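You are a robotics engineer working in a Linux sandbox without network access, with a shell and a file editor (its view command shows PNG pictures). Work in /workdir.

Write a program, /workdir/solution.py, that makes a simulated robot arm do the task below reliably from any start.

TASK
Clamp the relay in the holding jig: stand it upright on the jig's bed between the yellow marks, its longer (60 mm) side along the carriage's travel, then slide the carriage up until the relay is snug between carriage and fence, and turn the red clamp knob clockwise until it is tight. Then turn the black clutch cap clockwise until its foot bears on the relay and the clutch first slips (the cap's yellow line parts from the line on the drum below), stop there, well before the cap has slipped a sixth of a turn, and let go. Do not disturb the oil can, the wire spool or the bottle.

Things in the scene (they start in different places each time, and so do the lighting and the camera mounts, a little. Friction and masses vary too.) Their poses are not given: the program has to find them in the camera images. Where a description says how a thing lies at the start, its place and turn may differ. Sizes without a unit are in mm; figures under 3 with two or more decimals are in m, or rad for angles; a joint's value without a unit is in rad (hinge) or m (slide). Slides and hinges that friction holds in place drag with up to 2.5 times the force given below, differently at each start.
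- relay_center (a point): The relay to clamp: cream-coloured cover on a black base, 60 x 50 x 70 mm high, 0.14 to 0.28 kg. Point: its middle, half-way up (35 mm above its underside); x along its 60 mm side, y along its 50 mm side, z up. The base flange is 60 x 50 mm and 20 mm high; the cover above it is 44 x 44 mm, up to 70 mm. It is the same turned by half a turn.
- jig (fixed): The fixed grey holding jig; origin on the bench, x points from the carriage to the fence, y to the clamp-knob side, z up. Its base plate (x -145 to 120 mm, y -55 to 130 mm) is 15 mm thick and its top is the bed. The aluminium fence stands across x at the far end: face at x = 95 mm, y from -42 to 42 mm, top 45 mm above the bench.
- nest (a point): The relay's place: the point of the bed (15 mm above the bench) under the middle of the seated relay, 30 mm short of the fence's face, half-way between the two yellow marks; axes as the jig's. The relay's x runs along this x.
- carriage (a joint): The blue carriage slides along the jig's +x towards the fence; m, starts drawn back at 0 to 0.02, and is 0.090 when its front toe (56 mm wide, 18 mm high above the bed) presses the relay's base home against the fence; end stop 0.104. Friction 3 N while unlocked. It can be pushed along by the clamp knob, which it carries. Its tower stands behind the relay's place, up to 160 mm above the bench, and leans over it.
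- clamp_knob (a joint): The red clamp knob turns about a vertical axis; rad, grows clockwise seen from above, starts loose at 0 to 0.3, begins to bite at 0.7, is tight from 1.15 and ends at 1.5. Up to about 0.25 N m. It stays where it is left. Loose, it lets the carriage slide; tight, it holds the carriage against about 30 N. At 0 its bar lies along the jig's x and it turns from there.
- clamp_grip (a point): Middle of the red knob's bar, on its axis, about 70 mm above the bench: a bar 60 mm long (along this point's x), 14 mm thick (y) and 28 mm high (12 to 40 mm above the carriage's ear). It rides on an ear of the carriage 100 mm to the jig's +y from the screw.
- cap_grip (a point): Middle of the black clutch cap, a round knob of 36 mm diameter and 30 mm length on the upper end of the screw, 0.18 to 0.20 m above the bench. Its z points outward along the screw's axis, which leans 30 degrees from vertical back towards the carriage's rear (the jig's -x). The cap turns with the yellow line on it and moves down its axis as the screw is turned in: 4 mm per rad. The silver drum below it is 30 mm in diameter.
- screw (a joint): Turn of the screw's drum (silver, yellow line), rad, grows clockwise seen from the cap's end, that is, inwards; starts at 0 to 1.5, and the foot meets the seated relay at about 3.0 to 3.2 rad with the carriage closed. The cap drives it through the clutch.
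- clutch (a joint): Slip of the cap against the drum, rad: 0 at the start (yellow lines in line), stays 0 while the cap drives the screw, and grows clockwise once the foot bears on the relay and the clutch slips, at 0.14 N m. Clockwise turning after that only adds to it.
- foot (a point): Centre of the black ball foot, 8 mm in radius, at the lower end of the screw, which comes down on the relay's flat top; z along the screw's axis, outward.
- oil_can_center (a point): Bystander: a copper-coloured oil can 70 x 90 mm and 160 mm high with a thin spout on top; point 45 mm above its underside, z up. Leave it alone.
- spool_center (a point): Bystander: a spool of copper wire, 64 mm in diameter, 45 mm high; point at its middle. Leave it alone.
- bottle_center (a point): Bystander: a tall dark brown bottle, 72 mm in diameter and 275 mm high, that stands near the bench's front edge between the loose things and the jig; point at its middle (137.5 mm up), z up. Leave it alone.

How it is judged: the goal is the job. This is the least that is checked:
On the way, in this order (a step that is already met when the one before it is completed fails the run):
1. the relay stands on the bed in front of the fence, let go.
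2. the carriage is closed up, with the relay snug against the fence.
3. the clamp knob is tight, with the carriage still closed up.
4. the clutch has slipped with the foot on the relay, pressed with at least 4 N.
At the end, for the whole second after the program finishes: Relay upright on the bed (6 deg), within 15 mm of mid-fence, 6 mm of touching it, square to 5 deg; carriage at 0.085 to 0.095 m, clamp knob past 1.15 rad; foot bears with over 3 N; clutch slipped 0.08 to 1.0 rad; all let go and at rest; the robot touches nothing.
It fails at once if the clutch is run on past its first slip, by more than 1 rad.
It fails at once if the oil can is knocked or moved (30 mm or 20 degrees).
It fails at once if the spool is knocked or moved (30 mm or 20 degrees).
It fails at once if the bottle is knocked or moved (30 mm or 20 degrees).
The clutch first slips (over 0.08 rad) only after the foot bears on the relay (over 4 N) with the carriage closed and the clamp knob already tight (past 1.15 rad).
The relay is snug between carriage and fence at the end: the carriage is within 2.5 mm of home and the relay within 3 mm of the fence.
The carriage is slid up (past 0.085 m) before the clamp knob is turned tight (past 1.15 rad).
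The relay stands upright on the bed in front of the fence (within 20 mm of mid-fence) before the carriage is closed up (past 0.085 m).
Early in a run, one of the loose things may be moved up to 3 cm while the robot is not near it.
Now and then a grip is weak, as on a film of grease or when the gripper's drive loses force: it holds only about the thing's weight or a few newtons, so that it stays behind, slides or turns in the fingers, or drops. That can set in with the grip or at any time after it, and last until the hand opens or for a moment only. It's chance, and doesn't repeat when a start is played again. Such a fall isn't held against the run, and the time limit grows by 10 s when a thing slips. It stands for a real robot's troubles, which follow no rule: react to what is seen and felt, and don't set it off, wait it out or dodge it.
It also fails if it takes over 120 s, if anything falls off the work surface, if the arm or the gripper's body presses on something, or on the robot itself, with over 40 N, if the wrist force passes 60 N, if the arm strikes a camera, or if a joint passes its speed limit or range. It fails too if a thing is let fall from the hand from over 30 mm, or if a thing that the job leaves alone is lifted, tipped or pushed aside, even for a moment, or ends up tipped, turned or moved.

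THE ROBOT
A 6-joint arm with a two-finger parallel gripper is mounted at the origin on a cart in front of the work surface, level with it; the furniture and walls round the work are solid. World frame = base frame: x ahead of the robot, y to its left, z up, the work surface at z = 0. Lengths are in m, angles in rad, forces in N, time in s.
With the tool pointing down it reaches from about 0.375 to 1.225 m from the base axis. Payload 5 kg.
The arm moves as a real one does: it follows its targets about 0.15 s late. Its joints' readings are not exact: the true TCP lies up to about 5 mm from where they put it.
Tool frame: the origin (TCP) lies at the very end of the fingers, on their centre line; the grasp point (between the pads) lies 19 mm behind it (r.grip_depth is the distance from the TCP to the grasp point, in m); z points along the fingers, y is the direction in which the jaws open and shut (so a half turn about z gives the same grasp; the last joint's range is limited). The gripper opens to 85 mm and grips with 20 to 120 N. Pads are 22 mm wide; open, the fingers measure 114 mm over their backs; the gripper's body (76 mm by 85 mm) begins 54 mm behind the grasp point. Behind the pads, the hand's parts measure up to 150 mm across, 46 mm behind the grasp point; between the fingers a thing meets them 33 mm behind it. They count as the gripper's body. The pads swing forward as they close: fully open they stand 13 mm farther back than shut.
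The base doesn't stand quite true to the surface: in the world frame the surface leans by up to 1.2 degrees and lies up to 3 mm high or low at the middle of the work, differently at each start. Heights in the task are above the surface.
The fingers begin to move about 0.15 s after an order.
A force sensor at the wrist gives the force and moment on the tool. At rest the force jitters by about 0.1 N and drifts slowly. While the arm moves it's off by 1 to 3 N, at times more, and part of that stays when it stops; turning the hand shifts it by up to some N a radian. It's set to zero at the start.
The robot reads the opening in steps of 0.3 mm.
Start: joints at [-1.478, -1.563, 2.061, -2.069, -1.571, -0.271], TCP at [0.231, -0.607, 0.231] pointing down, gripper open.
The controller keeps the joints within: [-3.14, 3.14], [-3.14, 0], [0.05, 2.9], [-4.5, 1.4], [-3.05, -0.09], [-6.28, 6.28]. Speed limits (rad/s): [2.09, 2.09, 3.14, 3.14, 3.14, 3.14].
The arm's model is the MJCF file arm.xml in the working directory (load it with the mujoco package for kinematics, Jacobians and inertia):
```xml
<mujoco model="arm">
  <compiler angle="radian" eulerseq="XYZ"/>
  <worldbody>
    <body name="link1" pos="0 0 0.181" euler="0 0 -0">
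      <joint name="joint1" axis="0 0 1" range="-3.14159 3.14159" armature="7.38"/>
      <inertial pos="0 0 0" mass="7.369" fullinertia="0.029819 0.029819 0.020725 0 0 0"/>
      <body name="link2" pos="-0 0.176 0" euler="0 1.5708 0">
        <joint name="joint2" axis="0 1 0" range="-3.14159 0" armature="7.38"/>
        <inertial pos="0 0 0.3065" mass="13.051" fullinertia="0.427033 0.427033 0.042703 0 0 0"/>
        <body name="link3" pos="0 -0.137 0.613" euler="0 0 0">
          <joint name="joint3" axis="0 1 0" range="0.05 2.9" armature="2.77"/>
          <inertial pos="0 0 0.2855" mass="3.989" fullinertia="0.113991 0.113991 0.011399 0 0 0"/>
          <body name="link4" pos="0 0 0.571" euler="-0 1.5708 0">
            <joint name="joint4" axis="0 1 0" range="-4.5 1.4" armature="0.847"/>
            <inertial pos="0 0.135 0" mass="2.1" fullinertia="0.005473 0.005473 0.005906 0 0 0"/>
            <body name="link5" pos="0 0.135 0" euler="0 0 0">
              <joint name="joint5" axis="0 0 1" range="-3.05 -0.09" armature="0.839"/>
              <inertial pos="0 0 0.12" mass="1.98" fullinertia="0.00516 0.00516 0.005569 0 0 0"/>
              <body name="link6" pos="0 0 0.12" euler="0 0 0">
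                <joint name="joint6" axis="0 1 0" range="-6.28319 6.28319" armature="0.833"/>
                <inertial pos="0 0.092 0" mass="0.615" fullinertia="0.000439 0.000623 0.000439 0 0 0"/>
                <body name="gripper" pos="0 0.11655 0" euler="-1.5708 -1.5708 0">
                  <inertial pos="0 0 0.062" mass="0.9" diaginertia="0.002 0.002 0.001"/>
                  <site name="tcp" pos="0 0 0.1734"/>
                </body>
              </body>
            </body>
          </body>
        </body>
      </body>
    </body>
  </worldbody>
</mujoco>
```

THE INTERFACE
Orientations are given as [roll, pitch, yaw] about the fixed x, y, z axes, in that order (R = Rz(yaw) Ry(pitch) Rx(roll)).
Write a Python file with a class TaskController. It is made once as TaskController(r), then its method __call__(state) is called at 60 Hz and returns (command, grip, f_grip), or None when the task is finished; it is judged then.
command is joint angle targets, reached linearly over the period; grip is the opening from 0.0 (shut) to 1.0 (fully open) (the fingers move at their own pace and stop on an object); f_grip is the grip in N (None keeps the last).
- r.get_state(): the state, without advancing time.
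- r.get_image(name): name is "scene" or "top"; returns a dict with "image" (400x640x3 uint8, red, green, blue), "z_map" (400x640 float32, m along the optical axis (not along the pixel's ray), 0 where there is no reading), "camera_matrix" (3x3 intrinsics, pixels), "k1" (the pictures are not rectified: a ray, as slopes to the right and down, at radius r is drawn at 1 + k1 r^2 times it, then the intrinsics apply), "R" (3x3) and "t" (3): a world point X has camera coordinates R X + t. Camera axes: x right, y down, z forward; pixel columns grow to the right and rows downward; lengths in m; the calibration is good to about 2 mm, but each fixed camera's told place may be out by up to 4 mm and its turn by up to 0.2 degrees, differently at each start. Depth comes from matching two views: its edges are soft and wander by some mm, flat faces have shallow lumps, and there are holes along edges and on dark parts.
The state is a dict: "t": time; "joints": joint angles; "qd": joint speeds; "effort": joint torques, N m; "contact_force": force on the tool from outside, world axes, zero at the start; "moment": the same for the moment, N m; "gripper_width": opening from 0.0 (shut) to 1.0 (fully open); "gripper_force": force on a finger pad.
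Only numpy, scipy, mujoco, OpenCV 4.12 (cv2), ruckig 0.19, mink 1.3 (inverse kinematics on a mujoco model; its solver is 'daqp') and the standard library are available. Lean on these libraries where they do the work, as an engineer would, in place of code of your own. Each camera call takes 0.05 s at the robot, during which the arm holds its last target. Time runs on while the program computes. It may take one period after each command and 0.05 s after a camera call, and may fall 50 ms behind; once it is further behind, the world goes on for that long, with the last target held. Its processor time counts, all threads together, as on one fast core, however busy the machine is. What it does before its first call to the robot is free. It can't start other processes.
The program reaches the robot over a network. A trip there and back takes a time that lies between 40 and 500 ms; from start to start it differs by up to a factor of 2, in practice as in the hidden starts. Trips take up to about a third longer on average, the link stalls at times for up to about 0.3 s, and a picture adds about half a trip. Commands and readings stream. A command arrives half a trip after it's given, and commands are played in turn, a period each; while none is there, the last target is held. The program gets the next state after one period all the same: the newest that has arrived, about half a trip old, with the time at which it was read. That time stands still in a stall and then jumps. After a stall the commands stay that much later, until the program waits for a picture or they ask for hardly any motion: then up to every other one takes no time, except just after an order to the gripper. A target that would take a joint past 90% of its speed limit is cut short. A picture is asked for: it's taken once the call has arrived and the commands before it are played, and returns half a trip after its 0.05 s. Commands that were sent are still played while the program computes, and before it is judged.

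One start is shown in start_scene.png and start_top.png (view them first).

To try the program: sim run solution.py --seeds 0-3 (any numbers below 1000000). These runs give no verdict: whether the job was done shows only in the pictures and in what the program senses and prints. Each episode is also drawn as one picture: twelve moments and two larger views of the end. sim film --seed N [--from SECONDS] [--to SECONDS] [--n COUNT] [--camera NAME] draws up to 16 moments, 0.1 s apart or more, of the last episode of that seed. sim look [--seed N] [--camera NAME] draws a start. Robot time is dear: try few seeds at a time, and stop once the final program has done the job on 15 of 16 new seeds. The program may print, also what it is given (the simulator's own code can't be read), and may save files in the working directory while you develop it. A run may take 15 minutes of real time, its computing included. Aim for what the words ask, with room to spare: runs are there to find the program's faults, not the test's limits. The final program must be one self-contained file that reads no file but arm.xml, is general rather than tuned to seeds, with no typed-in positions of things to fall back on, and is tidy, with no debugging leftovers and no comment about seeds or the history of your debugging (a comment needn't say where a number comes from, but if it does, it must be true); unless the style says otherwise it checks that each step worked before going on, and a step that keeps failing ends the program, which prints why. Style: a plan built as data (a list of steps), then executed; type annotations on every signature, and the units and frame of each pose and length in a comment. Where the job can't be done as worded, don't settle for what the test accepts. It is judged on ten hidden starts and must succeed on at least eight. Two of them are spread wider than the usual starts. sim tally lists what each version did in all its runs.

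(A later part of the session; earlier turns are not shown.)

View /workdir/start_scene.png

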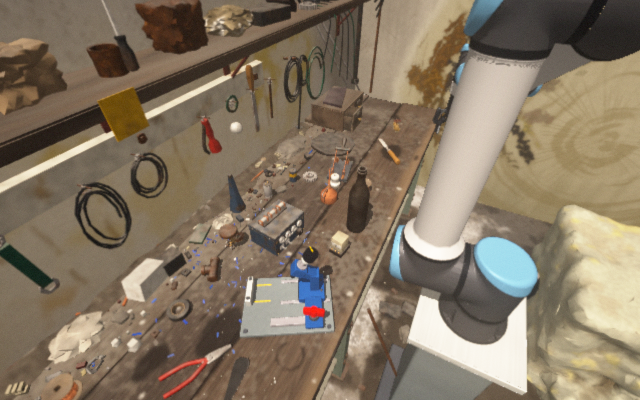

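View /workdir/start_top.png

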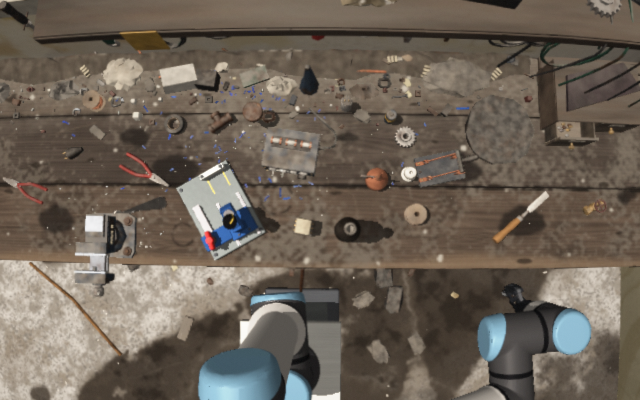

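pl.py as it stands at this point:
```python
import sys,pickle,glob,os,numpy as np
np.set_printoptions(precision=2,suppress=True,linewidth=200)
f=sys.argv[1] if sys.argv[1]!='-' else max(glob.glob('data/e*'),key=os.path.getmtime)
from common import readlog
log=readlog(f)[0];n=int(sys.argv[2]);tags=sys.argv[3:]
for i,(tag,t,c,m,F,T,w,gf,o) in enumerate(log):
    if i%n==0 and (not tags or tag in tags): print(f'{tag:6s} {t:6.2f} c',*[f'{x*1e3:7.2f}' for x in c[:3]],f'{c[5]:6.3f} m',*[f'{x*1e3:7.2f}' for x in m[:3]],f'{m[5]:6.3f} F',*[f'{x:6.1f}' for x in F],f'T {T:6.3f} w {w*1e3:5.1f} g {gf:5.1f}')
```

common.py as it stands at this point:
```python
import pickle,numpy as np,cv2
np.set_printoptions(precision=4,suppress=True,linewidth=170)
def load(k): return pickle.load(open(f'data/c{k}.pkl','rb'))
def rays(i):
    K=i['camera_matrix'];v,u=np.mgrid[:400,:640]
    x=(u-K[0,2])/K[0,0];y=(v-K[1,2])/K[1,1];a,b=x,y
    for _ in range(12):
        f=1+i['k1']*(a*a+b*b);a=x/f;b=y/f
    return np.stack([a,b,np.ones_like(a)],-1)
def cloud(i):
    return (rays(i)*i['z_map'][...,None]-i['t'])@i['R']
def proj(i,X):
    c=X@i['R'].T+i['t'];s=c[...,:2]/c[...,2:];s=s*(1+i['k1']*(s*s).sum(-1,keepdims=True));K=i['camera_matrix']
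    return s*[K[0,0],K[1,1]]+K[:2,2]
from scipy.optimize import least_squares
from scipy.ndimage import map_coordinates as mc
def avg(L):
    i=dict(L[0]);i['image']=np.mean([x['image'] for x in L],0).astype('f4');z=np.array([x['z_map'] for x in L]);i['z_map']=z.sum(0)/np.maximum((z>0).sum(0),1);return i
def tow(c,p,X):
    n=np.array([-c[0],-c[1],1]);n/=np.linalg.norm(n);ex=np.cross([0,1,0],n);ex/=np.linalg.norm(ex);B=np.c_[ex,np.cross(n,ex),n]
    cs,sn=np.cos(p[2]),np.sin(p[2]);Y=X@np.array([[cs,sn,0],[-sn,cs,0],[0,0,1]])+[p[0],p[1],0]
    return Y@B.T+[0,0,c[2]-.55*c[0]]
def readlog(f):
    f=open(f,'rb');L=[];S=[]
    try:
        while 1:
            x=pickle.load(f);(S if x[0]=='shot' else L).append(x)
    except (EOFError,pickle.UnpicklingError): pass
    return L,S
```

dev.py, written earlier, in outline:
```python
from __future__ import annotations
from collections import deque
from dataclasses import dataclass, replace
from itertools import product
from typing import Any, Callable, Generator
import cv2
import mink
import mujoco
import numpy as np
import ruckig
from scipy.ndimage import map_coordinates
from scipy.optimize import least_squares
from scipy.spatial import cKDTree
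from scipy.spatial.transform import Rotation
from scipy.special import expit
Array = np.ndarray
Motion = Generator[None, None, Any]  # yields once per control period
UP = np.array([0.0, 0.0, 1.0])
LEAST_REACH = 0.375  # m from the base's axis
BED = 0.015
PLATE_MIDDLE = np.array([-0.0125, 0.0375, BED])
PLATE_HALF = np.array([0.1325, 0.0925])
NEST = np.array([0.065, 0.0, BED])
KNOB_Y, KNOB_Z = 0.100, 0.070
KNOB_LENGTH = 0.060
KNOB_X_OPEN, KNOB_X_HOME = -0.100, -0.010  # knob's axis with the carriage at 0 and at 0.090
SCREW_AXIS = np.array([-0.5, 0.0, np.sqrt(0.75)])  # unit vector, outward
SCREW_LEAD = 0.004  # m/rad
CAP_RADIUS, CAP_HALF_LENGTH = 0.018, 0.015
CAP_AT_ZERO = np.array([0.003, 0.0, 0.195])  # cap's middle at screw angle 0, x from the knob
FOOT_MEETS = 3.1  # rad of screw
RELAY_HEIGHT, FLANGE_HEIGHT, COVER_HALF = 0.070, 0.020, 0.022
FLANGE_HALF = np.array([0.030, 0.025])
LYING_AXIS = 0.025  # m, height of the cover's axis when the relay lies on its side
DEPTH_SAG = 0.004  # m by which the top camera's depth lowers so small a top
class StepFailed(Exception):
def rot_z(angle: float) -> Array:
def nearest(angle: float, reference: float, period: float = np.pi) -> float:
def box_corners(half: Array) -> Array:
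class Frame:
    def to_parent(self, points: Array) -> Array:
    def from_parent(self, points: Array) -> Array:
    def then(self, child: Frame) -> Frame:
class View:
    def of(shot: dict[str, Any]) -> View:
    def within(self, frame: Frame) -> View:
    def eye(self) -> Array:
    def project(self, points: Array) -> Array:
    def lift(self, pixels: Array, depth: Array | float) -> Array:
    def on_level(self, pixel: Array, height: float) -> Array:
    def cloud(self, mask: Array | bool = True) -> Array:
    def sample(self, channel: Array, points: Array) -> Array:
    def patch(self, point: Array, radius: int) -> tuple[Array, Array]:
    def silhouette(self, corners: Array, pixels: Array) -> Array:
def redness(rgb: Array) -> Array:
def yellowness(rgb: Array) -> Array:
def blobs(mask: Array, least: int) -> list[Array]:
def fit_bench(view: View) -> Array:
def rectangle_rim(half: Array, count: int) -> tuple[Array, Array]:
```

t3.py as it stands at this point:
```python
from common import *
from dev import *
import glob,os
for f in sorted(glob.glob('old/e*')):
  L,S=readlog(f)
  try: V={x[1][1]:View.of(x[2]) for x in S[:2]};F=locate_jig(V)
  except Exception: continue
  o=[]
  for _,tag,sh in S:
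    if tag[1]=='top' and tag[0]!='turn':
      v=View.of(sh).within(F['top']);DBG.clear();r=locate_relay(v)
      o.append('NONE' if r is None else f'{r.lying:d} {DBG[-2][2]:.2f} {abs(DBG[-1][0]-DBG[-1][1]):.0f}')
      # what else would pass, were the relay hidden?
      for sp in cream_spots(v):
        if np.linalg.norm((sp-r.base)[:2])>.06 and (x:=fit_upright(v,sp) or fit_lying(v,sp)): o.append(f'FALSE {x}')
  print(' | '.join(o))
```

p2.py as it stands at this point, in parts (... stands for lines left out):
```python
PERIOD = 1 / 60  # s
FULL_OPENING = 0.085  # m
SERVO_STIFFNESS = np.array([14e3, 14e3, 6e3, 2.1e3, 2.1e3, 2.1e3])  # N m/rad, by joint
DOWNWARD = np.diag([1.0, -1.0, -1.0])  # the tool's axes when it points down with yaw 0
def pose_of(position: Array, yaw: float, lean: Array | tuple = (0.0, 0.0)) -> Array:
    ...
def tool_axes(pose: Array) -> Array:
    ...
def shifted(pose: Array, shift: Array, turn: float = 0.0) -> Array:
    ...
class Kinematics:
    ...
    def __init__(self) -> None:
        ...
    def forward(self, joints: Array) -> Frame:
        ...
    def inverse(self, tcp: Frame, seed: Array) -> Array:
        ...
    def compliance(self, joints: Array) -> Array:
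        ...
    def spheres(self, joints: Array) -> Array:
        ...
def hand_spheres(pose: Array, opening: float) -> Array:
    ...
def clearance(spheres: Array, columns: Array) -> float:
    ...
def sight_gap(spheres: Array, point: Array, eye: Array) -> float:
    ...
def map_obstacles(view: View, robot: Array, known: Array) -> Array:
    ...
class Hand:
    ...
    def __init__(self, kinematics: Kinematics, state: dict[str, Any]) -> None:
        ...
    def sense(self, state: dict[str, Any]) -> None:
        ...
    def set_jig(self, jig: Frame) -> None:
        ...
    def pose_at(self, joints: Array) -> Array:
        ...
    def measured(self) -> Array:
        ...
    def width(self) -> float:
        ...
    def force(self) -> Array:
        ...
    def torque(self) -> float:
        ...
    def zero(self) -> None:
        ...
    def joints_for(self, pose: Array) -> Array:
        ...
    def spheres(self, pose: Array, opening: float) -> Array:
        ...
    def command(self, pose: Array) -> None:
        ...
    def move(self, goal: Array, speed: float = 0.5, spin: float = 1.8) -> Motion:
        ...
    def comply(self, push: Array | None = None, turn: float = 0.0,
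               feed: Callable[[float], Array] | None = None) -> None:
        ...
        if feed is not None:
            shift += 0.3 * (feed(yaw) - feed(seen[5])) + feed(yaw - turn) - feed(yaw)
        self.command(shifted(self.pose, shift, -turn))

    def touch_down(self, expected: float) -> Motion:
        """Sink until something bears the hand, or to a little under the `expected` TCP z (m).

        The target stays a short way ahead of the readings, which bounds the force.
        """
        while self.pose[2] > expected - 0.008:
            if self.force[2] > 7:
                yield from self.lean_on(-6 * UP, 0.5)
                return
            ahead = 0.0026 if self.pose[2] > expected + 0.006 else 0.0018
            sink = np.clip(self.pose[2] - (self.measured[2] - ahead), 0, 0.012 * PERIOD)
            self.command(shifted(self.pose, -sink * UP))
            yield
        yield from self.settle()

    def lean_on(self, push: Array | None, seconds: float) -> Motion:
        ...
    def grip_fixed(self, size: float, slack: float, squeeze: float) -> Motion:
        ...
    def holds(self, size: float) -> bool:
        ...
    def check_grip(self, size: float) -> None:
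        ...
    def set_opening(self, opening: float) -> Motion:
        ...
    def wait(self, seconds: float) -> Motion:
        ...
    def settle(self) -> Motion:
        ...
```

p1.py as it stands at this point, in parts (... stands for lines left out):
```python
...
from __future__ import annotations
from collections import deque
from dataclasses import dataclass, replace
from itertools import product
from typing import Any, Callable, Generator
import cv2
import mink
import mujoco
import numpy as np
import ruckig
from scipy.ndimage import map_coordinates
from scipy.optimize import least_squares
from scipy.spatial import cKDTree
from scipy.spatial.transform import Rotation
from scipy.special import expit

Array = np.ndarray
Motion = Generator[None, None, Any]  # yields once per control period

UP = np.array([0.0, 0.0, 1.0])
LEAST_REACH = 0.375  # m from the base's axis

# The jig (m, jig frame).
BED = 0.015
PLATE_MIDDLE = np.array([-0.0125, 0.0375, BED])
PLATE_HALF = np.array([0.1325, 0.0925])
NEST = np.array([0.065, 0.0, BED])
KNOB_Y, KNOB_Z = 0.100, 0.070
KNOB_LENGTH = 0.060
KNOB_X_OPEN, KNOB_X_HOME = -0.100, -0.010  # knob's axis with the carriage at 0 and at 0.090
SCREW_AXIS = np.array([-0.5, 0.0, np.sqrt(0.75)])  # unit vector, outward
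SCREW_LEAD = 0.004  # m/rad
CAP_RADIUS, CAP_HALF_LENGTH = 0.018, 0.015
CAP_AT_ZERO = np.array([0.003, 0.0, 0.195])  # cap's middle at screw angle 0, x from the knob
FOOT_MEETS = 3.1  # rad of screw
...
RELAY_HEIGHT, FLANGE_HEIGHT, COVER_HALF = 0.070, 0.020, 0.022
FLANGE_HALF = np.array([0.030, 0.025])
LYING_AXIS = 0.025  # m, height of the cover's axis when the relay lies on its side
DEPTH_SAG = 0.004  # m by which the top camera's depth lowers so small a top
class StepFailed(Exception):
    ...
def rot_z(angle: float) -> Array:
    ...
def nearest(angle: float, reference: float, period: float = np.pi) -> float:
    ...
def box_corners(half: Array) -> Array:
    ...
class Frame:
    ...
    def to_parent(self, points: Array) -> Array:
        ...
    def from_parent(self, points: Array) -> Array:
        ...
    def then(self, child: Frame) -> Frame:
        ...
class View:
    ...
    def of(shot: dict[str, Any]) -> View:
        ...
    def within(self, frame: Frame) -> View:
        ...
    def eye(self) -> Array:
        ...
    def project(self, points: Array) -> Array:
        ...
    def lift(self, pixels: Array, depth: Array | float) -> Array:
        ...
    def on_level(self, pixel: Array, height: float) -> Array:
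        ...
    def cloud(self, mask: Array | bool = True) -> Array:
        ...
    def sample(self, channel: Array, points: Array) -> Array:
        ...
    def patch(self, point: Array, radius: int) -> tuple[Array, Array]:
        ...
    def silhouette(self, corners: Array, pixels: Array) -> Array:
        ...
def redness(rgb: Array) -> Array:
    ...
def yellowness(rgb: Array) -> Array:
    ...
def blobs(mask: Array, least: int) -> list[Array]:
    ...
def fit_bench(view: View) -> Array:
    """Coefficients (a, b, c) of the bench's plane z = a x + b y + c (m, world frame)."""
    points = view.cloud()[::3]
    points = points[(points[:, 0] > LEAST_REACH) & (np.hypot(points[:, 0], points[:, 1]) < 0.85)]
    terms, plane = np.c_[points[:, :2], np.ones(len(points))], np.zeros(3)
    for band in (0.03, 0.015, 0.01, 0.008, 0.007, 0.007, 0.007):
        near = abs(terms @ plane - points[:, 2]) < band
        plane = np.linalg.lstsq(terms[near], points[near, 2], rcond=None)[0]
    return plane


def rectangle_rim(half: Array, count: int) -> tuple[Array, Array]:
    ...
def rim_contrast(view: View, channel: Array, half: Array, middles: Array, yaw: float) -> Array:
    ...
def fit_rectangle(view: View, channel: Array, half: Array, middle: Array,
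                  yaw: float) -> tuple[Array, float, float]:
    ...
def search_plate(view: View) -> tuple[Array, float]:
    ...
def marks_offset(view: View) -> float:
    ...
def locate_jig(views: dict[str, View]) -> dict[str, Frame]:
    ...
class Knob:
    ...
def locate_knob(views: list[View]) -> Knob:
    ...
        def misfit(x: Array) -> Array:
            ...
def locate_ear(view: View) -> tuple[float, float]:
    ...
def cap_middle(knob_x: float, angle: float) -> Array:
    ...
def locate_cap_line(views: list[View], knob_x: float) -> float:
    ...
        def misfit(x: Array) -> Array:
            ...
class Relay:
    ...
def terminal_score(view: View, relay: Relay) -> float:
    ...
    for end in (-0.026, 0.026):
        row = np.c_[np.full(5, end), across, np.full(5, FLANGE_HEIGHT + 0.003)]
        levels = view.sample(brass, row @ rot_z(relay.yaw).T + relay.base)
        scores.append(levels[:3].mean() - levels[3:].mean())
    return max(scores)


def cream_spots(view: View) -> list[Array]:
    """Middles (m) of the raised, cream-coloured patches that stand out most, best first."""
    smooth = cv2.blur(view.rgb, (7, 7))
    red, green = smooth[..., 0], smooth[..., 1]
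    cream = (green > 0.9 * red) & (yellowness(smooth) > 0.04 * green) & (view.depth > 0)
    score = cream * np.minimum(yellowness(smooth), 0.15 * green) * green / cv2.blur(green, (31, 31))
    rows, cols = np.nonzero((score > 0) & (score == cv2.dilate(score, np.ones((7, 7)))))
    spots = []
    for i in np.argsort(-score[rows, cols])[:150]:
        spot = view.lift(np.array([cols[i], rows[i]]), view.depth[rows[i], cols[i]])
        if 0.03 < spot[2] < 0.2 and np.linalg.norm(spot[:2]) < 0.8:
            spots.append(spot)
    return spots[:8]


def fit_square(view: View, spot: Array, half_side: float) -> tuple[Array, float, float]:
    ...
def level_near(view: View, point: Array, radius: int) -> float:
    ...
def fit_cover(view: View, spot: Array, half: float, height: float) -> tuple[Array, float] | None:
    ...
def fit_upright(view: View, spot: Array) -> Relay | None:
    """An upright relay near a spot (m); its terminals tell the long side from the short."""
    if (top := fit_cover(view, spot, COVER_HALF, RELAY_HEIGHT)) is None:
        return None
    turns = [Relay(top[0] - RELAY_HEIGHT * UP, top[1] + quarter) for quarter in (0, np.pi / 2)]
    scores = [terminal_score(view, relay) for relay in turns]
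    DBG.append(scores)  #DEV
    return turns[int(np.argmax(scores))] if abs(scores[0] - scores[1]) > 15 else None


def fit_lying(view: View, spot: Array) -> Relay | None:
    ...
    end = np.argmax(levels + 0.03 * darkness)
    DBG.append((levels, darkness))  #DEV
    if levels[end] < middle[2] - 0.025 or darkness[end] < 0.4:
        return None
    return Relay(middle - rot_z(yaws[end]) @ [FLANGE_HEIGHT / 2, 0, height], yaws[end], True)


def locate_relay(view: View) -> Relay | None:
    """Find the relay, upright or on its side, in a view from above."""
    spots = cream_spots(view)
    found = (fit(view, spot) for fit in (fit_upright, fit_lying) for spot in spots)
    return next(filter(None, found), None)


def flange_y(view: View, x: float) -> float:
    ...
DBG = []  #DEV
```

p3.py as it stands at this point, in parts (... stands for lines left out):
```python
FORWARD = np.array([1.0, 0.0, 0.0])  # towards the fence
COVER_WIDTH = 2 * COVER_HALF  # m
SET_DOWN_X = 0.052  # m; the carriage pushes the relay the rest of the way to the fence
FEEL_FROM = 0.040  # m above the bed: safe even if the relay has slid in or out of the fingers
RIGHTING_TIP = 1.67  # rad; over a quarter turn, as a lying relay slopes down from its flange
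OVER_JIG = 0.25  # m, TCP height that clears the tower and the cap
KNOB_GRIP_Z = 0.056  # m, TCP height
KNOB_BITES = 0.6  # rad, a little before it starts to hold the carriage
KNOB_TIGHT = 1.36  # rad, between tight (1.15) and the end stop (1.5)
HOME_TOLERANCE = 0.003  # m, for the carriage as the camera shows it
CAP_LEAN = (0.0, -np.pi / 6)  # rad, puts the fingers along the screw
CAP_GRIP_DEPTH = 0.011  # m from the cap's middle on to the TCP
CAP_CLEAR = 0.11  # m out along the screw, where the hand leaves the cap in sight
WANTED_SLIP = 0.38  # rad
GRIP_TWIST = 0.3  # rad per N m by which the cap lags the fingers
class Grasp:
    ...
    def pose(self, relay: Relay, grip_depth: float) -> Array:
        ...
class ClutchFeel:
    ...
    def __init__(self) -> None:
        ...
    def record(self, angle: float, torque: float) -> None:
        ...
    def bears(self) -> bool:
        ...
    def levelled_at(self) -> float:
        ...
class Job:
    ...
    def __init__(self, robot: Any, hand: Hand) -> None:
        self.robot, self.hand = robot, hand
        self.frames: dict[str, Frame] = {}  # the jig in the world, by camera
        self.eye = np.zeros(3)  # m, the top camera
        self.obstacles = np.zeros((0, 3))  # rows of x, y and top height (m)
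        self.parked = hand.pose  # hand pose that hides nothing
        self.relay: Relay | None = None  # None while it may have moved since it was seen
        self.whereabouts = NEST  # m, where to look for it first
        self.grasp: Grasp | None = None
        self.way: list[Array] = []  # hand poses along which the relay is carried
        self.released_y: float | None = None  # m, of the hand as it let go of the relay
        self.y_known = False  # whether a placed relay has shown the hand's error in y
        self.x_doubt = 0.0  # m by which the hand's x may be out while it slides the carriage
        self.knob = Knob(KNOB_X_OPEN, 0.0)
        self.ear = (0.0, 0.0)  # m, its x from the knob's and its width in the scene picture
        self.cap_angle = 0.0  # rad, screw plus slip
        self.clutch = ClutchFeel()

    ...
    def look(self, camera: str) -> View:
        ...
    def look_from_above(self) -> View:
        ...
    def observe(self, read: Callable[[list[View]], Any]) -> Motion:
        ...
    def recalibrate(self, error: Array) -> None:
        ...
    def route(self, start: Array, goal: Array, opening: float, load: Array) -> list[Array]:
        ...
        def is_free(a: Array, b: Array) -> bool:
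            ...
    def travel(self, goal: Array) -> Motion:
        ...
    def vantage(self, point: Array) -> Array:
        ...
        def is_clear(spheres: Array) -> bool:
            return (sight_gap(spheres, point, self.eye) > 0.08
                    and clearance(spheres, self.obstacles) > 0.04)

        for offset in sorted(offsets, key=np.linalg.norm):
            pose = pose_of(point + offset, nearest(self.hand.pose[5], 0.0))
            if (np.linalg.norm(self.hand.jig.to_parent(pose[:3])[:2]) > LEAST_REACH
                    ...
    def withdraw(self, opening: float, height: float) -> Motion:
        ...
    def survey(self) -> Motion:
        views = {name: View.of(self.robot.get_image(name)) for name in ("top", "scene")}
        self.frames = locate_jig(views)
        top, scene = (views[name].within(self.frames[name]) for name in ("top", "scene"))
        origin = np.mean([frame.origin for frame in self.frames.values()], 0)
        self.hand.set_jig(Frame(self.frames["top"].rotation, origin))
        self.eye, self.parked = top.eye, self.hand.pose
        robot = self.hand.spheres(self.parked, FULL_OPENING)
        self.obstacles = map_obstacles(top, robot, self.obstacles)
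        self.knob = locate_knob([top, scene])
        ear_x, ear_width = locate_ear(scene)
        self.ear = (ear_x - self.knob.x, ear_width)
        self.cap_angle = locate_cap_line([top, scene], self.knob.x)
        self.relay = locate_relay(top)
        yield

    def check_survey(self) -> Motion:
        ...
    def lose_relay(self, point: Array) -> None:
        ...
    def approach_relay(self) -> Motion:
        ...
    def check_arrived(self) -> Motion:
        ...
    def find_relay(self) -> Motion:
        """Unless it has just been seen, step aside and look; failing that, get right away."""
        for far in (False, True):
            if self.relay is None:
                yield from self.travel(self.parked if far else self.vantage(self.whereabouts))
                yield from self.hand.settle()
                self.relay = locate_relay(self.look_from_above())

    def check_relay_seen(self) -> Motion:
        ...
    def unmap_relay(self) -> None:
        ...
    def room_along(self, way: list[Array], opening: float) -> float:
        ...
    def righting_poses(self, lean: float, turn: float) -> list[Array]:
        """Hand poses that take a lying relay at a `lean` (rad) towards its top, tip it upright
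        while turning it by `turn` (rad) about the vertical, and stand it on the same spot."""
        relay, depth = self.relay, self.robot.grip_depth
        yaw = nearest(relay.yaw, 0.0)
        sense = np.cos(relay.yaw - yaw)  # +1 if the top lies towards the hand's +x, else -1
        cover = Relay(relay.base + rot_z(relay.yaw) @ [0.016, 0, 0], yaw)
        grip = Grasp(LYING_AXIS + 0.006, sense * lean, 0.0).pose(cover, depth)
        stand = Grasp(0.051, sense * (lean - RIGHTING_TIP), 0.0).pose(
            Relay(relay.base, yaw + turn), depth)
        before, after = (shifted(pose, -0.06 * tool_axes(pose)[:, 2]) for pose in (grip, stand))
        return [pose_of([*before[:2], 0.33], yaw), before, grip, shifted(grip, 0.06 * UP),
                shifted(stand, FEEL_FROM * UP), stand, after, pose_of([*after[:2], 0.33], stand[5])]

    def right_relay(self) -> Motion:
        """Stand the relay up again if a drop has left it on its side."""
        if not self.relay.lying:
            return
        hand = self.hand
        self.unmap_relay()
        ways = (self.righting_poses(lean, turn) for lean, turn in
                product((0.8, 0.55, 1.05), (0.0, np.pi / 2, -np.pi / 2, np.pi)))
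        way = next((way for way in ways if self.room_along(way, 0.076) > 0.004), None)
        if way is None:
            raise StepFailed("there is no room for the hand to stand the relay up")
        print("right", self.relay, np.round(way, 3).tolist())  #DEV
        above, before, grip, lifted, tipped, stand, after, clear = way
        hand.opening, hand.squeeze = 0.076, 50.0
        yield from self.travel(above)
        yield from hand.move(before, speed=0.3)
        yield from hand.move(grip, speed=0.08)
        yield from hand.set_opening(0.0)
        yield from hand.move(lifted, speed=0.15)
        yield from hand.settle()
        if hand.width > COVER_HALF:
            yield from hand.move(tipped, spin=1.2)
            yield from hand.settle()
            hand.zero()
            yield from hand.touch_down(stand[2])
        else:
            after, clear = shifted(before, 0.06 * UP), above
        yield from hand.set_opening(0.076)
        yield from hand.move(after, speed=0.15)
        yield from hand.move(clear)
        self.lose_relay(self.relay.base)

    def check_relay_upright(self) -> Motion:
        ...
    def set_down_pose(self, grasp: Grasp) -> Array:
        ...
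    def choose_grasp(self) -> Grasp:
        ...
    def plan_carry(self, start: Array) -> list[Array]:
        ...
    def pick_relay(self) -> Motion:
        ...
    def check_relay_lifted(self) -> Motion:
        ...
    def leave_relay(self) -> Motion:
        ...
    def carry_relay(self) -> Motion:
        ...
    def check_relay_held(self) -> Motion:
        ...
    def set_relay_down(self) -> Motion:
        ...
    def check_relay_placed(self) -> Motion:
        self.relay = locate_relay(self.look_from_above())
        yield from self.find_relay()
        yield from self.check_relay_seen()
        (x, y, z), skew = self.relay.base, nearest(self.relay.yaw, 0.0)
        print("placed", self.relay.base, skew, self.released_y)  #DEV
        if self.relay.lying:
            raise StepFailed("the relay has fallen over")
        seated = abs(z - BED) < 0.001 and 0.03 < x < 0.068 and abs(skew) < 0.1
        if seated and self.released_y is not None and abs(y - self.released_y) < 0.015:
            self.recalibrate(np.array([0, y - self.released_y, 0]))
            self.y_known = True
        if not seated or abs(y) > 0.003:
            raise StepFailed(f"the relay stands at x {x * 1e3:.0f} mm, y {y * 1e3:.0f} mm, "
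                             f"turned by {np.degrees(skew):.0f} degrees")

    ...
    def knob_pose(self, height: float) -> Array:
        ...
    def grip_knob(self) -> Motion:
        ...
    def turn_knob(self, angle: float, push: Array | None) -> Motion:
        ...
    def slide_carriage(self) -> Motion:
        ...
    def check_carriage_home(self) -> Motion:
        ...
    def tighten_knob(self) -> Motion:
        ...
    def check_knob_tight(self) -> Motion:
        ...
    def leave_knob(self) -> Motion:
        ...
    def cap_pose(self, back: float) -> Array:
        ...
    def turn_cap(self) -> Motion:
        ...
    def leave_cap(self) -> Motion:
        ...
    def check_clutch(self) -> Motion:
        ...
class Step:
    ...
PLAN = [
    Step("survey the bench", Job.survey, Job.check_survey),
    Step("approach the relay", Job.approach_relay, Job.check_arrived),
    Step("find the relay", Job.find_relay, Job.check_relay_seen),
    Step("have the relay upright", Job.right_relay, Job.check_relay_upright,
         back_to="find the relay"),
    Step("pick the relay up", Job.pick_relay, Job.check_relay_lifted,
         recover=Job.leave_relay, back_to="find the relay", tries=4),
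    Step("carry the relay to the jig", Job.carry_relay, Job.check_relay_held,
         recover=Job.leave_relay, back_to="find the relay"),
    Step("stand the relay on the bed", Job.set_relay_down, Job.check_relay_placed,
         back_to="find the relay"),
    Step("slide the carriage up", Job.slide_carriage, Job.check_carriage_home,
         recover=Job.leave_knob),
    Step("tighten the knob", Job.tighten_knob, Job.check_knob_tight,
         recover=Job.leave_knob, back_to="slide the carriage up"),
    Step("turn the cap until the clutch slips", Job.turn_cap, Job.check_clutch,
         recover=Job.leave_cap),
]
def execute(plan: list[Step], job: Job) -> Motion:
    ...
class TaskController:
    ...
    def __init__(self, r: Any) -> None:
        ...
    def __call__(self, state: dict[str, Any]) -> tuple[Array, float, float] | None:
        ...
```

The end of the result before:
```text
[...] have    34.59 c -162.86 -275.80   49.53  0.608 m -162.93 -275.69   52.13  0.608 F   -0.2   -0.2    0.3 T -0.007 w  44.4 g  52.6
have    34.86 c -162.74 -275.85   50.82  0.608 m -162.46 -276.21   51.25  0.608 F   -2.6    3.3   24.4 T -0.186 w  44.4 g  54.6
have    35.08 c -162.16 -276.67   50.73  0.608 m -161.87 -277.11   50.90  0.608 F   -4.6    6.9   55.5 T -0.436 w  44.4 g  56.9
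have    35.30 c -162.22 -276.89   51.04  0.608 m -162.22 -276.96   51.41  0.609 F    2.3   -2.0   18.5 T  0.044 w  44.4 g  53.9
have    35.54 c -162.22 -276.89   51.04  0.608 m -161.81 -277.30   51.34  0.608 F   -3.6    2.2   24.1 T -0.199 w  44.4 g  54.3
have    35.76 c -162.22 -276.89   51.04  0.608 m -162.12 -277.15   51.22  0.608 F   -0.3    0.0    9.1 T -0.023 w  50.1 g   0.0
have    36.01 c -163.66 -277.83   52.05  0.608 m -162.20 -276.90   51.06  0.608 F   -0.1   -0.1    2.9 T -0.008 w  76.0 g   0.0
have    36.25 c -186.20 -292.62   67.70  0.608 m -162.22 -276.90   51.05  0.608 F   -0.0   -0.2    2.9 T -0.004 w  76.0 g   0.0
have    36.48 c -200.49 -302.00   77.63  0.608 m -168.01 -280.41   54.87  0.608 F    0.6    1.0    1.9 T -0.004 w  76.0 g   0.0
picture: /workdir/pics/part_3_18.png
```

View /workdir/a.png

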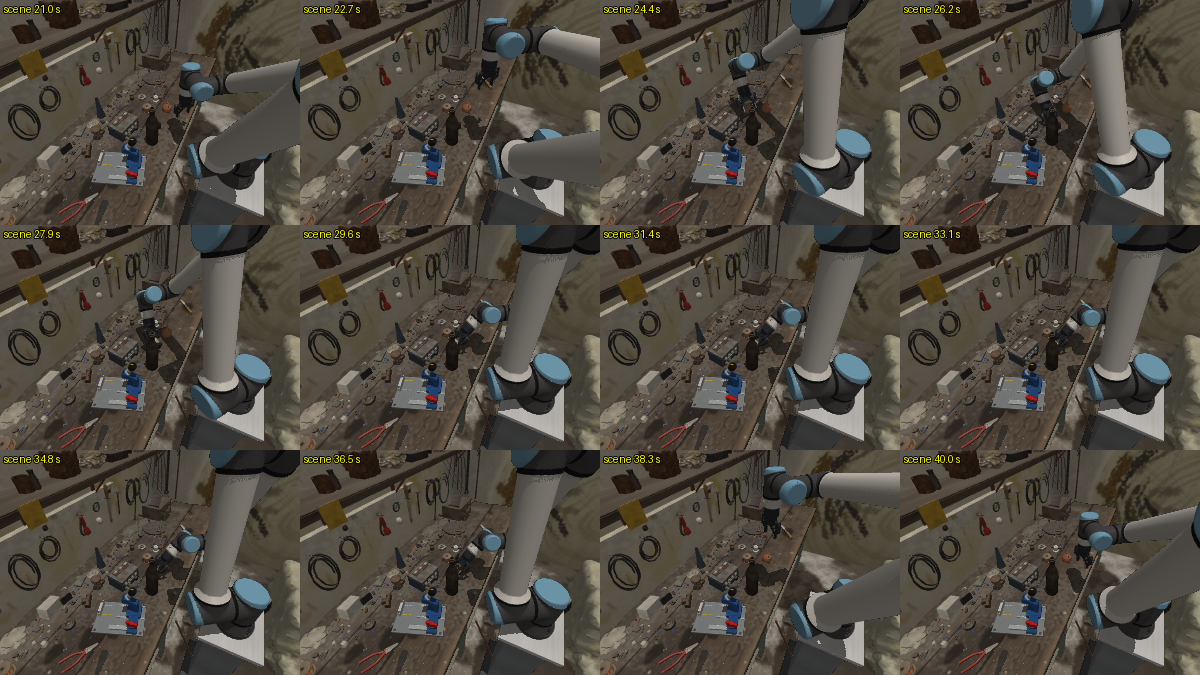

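```bash
cd /workdir; python pl.py data/e12458559.pkl 8 find | tail -14 | cut -c1-140; python - <<'E'
from common import *
from dev import *
import glob
for f in glob.glob('data/e*')+sorted(glob.glob('old/e*'))[-12:]:
    L,S=readlog(f)
    try: V={x[1][1]:View.of(x[2]) for x in S[:2]};F=locate_jig(V)
    except Exception: continue
    h=Hand(Kinematics(),load(0)['state']);h.set_jig(F['top'])
    R=[l for l in L if l[0] in('have','stand')]
    if not R: continue
    l=max(R,key=lambda l:np.linalg.norm(l[4]));C=h.kinematics.compliance(h.joints_for(l[2]))
    print(f,l[0],l[4],'1/Czz',1e-3/C[2,2],'Kzz',1e-3*np.linalg.inv(C)[2,2])
E
```

```text
find    13.80 c -268.62 -379.71   78.66  2.456 m -264.48 -379.86   78.55  2.903 F    0.1    1.1   -0.3 T -0.306 w  18.2 g   0.0
find    13.94 c -269.80 -379.65   78.58  2.328 m -265.09 -379.77   78.28  2.841 F   -0.1    1.2   -0.7 T -0.376 w   0.0 g   0.0
find    14.08 c -270.98 -379.58   78.50  2.200 m -266.14 -380.18   78.13  2.723 F    0.1    1.4   -1.1 T -0.410 w   0.0 g   0.0
find    14.22 c -272.16 -379.52   78.42  2.073 m -267.32 -380.26   78.17  2.590 F    0.3    1.4   -0.2 T -0.395 w   0.0 g   0.0
find    14.36 c -273.34 -379.46   78.35  1.945 m -268.48 -380.16   78.19  2.463 F    0.0    1.7   -0.3 T -0.401 w   0.0 g   0.0
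find    14.47 c -274.52 -379.40   78.27  1.817 m -269.44 -380.04   78.17  2.359 F    0.3    1.7   -0.2 T -0.408 w   0.0 g   0.0
find    14.57 c -275.70 -379.33   78.19  1.689 m -270.33 -379.94   78.16  2.263 F    0.3    2.0   -0.1 T -0.424 w   0.0 g   0.0
find    14.75 c -276.88 -379.27   78.11  1.561 m -271.95 -379.78   78.12  2.087 F    0.1    1.6    0.0 T -0.391 w   0.0 g   0.0
find    14.90 c -278.05 -379.21   78.03  1.435 m -273.30 -379.65   78.06  1.944 F    0.4    1.8    0.5 T -0.360 w   0.0 g   0.0
find    15.02 c -278.81 -379.17   77.98  1.353 m -274.34 -379.58   78.05  1.832 F    0.2    1.3    0.5 T -0.336 w   0.0 g   0.0
find    15.11 c -278.93 -379.16   77.97  1.340 m -275.15 -379.51   77.99  1.744 F    0.3    1.9    0.7 T -0.268 w   0.0 g   0.0
find    15.25 c -278.93 -379.16   73.28  1.340 m -276.41 -379.43   77.95  1.608 F    0.3    1.7    1.4 T -0.152 w  -0.0 g   0.2
find    15.42 c -278.93 -379.16   54.79  1.340 m -277.83 -379.40   77.91  1.453 F    0.7    1.3    2.1 T -0.028 w  -0.0 g   0.5
find    15.54 c -278.93 -379.16   35.83  1.340 m -278.51 -379.41   77.90  1.373 F    1.3    0.5    1.9 T  0.018 w  -0.0 g   0.6
data/e81401269.pkl have [-4.7667  7.1365 60.6045] 1/Czz 24.278609118956414 Kzz 96.84485916825739
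data/e170538932.pkl have [ 0.0757 10.7536 49.0676] 1/Czz 20.95114389909281 Kzz 22.8670174297428
old/e41980672.pkl stand [-4.9602  2.8505 31.7004] 1/Czz 13.88514605850292 Kzz 47.04423274490261
old/e506817861.pkl stand [-5.9306  2.0392 27.7632] 1/Czz 14.113193840925964 Kzz 47.87832923568498
old/e532118759.pkl stand [-3.4039  1.3557 25.3161] 1/Czz 12.96517682996762 Kzz 39.24129947817881
old/e611611606.pkl stand [-7.2178  2.1443 33.9388] 1/Czz 13.891471917433702 Kzz 46.92843722758265
old/e668729002.pkl stand [-5.9677  2.4181 30.0231] 1/Czz 14.540664566530136 Kzz 48.445279949446245
old/e67358171.pkl stand [-7.3429  2.7652 32.6261] 1/Czz 13.57094791201274 Kzz 43.58048612054828
old/e675243939.pkl stand [-3.1041  1.1165 24.6553] 1/Czz 12.89973274088989 Kzz 38.970078595371064
old/e680788843.pkl stand [-4.8059  1.9638 26.9239] 1/Czz 14.75537937930808 Kzz 49.96128940173798
old/e691239501.pkl stand [-6.0714  4.1241 30.7221] 1/Czz 12.857071480371308 Kzz 37.524753324907216
old/e937820087.pkl stand [-5.3539  1.3416 25.8962] 1/Czz 15.0001826710652 Kzz 53.78637912946318
```

```bash
cd /workdir; python - <<'E'
s=open('p2.py').read()
s=s.replace('''        The target stays a short way ahead of the readings, which bounds the force.
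        """
''','''        The target stays only as far ahead of the readings as the arm gives under a safe force.
        """
        give = self.kinematics.compliance(self.joints)[2, 2]
''').replace("ahead = 0.0026 if self.pose[2] > expected + 0.006 else 0.0018","ahead = give * (31 if self.pose[2] > expected + 0.006 else 24)")
open('p2.py','w').write(s)
s=open('p1.py').read()
s=s.replace("LEAST_REACH = 0.375  # m from the base's axis","LEAST_REACH, WORK_REACH = 0.375, 0.85  # m from the base's axis, the part of the bench in use")
s=s.replace("np.hypot(points[:, 0], points[:, 1]) < 0.85","np.hypot(*points[:, :2].T) < WORK_REACH")
s=s.replace('''def cream_spots(view: View) -> list[Array]:
    """Middles (m) of the raised, cream-coloured patches that stand out most, best first."""''','''def cream_spots(view: View, base: Array) -> list[Array]:
    """Middles (m) of the raised cream patches in reach of the robot's `base` (m), best first."""''')
s=s.replace("np.linalg.norm(spot[:2]) < 0.8:","np.linalg.norm((spot - base)[:2]) < WORK_REACH:")
s=s.replace('''def locate_relay(view: View) -> Relay | None:
    """Find the relay, upright or on its side, in a view from above."""
    spots = cream_spots(view)''','''def locate_relay(view: View, base: Array) -> Relay | None:
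    """Find the relay, upright or on its side, from above; `base` (m) is the robot's."""
    spots = cream_spots(view, base)''').replace("scores[1]) > 15","scores[1]) > 12")
open('p1.py','w').write(s)
s=open('p3.py').read()
s=s.replace("locate_relay(self.look_from_above())","locate_relay(self.look_from_above(), self.base)").replace("locate_relay(top)","locate_relay(top, self.base)")
s=s.replace("        self.obstacles = np.zeros((0, 3)) ","        self.base = np.zeros(3)  # m, the robot's\n        self.obstacles = np.zeros((0, 3)) ")
s=s.replace("        self.eye, self.parked = top.eye, self.hand.pose\n","        self.eye, self.parked = top.eye, self.hand.pose\n        self.base = self.hand.jig.from_parent(np.zeros(3))\n")
s=s.replace("np.linalg.norm(self.hand.jig.to_parent(pose[:3])[:2]) > LEAST_REACH","LEAST_REACH < np.linalg.norm(pose[:2] - self.base[:2]) < WORK_REACH")
s=s.replace("hand.move(before, speed=0.3)","hand.move(before, speed=0.25, spin=0.8)").replace("hand.move(clear)","hand.move(clear, speed=0.25, spin=0.8)").replace("spin=1.2)","spin=1.1)")
s=s.replace("shifted(stand, FEEL_FROM * UP), stand,","shifted(stand, FEEL_FROM * UP), stand,")
open('p3.py','w').write(s)
E
cat > inj_a.py <<'E'

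_call=TaskController.__call__
def _c(s,st):
    o=_call(s,st);j=s.job;h=s.hand
    if o is None: return o
    n=s.__dict__.setdefault('n',{'k':0,'c':0})
    if j.tag=='tighten' and n['k']<60 and h.pose[5]<np.pi/2-.8 and h.opening==0: n['k']+=1;return o[0],.068/.085,o[2]
    if j.tag=='turn' and h.opening==0 and n['c']<300 and h.pose[5]<np.pi/2+j.cap_angle-2.9: n['c']+=1;return o[0],.039/.085,o[2]
    if j.tag=='turn' and n['c'] and h.opening>0: n['c']=999
    return o
TaskController.__call__=_c
E
cat > inj_b.py <<'E'

def _carry(self):
    if not getattr(self,'laid',0):
        self.laid=1;h=self.hand;p=h.jig.from_parent(np.array([.655,0.,0.]));z=self.grasp.height-.0187+.1
        yield from h.move(pose_of([*h.pose[:2],.36],h.pose[5]));yield from h.move(pose_of([*p[:2],.36],.6));yield from h.move(pose_of([*p[:2],z+.035],.6));yield from h.settle();h.zero()
        yield from h.touch_down(z-.01);yield from h.set_opening(.06);yield from h.move(shifted(h.pose,.05*UP));h.opening=0.;yield from h.wait(1.5)
    else: yield from Job.carry_relay(self)
PLAN[5]=replace(PLAN[5],act=_carry)
E
mv data/e* old; for x in a b; do cat p1.py p2.py p3.py inj_$x.py tail.py > dev_$x.py; done; (sim run dev_a.py --seeds 19;  sim run dev_b.py --seeds 20) | cut -c1-220
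```

```text
seed 19: ran (100.82 s, 0.51 s of it while the program computed)
  peaks (forces smoothed over 0.04 s; joint_speed as a share of its limit): {'wrist_N': 37.29, 'joint_speed': 0.62}
  printed:
    data/e697249489.pkl
      1.3 s  done: survey the bench
      4.3 s  done: approach the relay
      6.9 s  done: find the relay
      6.9 s  done: have the relay upright
    grasp Grasp(height=0.055, lean=0.0, opening=0.085) 0.07671083626337145 Relay(base=array([-0.2877, -0.4776,  0.    ]), yaw=-0.01051325084956356, lying=False)
    carry [[-0.288, -0.478, 0.201, 0.0, 0.0, -0.011], [-0.061, -0.28, 0.201, 0.0, 0.0, -0.005], [0.052, 0.0, 0.201, 0.0, 0.0, 0.0], [0.052, 0.0, 0.091, 0.0, 0.0, 0.0]]
     11.3 s  done: pick the relay up
     16.3 s  done: carry the relay to the jig
    aside 0.0036932700302928527 [ 0.0534 -0.0002  0.0519]
    placed [ 0.0513 -0.0002  0.015 ] 0.00890798419888088 -0.004007682830011009
     33.1 s  done: stand the relay on the bed
    ear -0.0030136235875677514 0.05141568183898926 (-2.960457549584794e-05, 0.05125713348388672)
    home 0.0004974741281369172 [-0.0105  0.0997  0.0576] [-14.6258   0.3463  -1.6343]
     43.8 s  done: slide the carriage up
     45.7 s  failed: tighten the knob: the fingers are 65 mm apart, not 60 mm
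    ear 0.001647253954241432 0.04536042734980583 (-2.960457549584794e-05, 0.05125713348388672)
    home 0.00011477236119070838 [-0.0101  0.0996  0.0567] [-15.1908  -0.0584   0.4865]
     56.3 s  done: slide the carriage up
     56.9 s  failed: tighten the knob: the fingers are 64 mm apart, not 60 mm
    ear 0.0018860544767162375 0.04381199926137924 (-2.960457549584794e-05, 0.05125713348388672)
    home 3.215184209703903e-05 [-0.01    0.0995  0.0567] [-15.219    0.1945   0.6089]
     67.3 s  done: slide the carriage up
    tight [-0.0101  0.0996  0.0568] 0.29410144554685996
    knob Knob(x=-0.010960183896888794, angle=1.350696030244125)
     72.9 s  done: tighten the knob
    cap seen 2.89218071265213 [(array([2.8922, 0.0001, 0.    ]), 0.050978741984909676)] 3.3240530254985856 0.06732093227144152
     86.4 s  failed: turn the cap until the clutch slips: the foot was not felt to bear, at 2.89 rad
    cap seen 3.67868307404847 [(array([ 3.6787, -0.0003,  0.0002]), 0.07021380378068895)] 3.2813546068827275 0.19146313462184106
    The clutch has slipped by about 0.45 rad, at 0.19 N m.
     98.7 s  done: turn the cap until the clutch slips
seed 19 drawn, picture: /workdir/pics/film_35_19.png
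1 run
seed 20: ran (6.1 s, 1.87 s of it while the program computed)
  peaks (forces smoothed over 0.04 s; joint_speed as a share of its limit): {'wrist_N': 0.04, 'joint_speed': 0.0}
  printed:
    data/e642170851.pkl
      1.5 s  failed: survey the bench: the relay is not in sight
      3.0 s  failed: survey the bench: the relay is not in sight
      4.5 s  failed: survey the bench: the relay is not in sight
    Giving up: 'survey the bench' failed 3 times: the relay is not in sight
seed 20 drawn, picture: /workdir/pics/film_36_20.png
1 run
```

```bash
cd /workdir; cat > t3.py <<'E'
from common import *
from dev_b import *
L,S=readlog('data/e642170851.pkl');V={x[1][1]:View.of(x[2]) for x in S[:2]};F=locate_jig(V);v=V['top'].within(F['top']);b=F['top'].from_parent(np.zeros(3))
im=v.rgb.astype('u1').copy()
for sp in cream_spots(v,b):
    DBG.clear();print(sp,v.project(sp),v.patch(sp,2)[1].mean(0),fit_square(v,sp,.022),fit_upright(v,sp),DBG);cv2.circle(im,tuple(v.project(sp).astype(int)),1,(255,0,0))
cv2.imwrite('a.png',cv2.resize(im[110:280,160:460],None,fx=6,fy=6,interpolation=cv2.INTER_CUBIC)[...,::-1])
E
python t3.py
```

View /workdir/a.png

```text
[-0.3739 -0.3519  0.0632] [378. 235.] [169.04 160.   138.28] (array([-0.3759, -0.3341,  0.0632]), 0.7259628315443033, 0.6083333333333333) None [(array([-0.3803, -0.3267,  0.07  ]), 0.6433472433035504, 0.43333333333333335, 0.07084146105683461)]
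[-0.3768 -0.3233  0.0667] [371. 241.] [110.76 104.6   89.84] (array([-0.3804, -0.3271,  0.0667]), 0.6401637105741791, 0.43333333333333335) None []
[-0.0798 -0.5616  0.0587] [380. 120.] [124.44 115.92  98.8 ] (array([-0.0898, -0.573 ,  0.0587]), 1.2187584705715957, 0.20833333333333334) None []
[-0.2699 -0.5206  0.0351] [402. 178.] [223.84 221.24 213.04] (array([-0.256 , -0.5199,  0.0351]), 1.1056613579041377, 0.5916666666666667) None []
[-0.0122 -0.2839  0.1079] [294. 147.] [190.44 174.92 161.28] (array([-0.0086, -0.3017,  0.1079]), 1.0538013645823192, 0.4) None []
[ 0.014  -0.2477  0.1138] [279. 146.] [196.04 183.   170.16] (array([ 0.0203, -0.266 ,  0.1138]), 1.1241126282232077, 0.24166666666666667) None []
[ 0.048  -0.2155  0.1076] [264. 143.] [183.64 166.48 152.4 ] (array([ 0.0586, -0.2193,  0.1076]), 0.9788052277697653, 0.23333333333333334) None []
```

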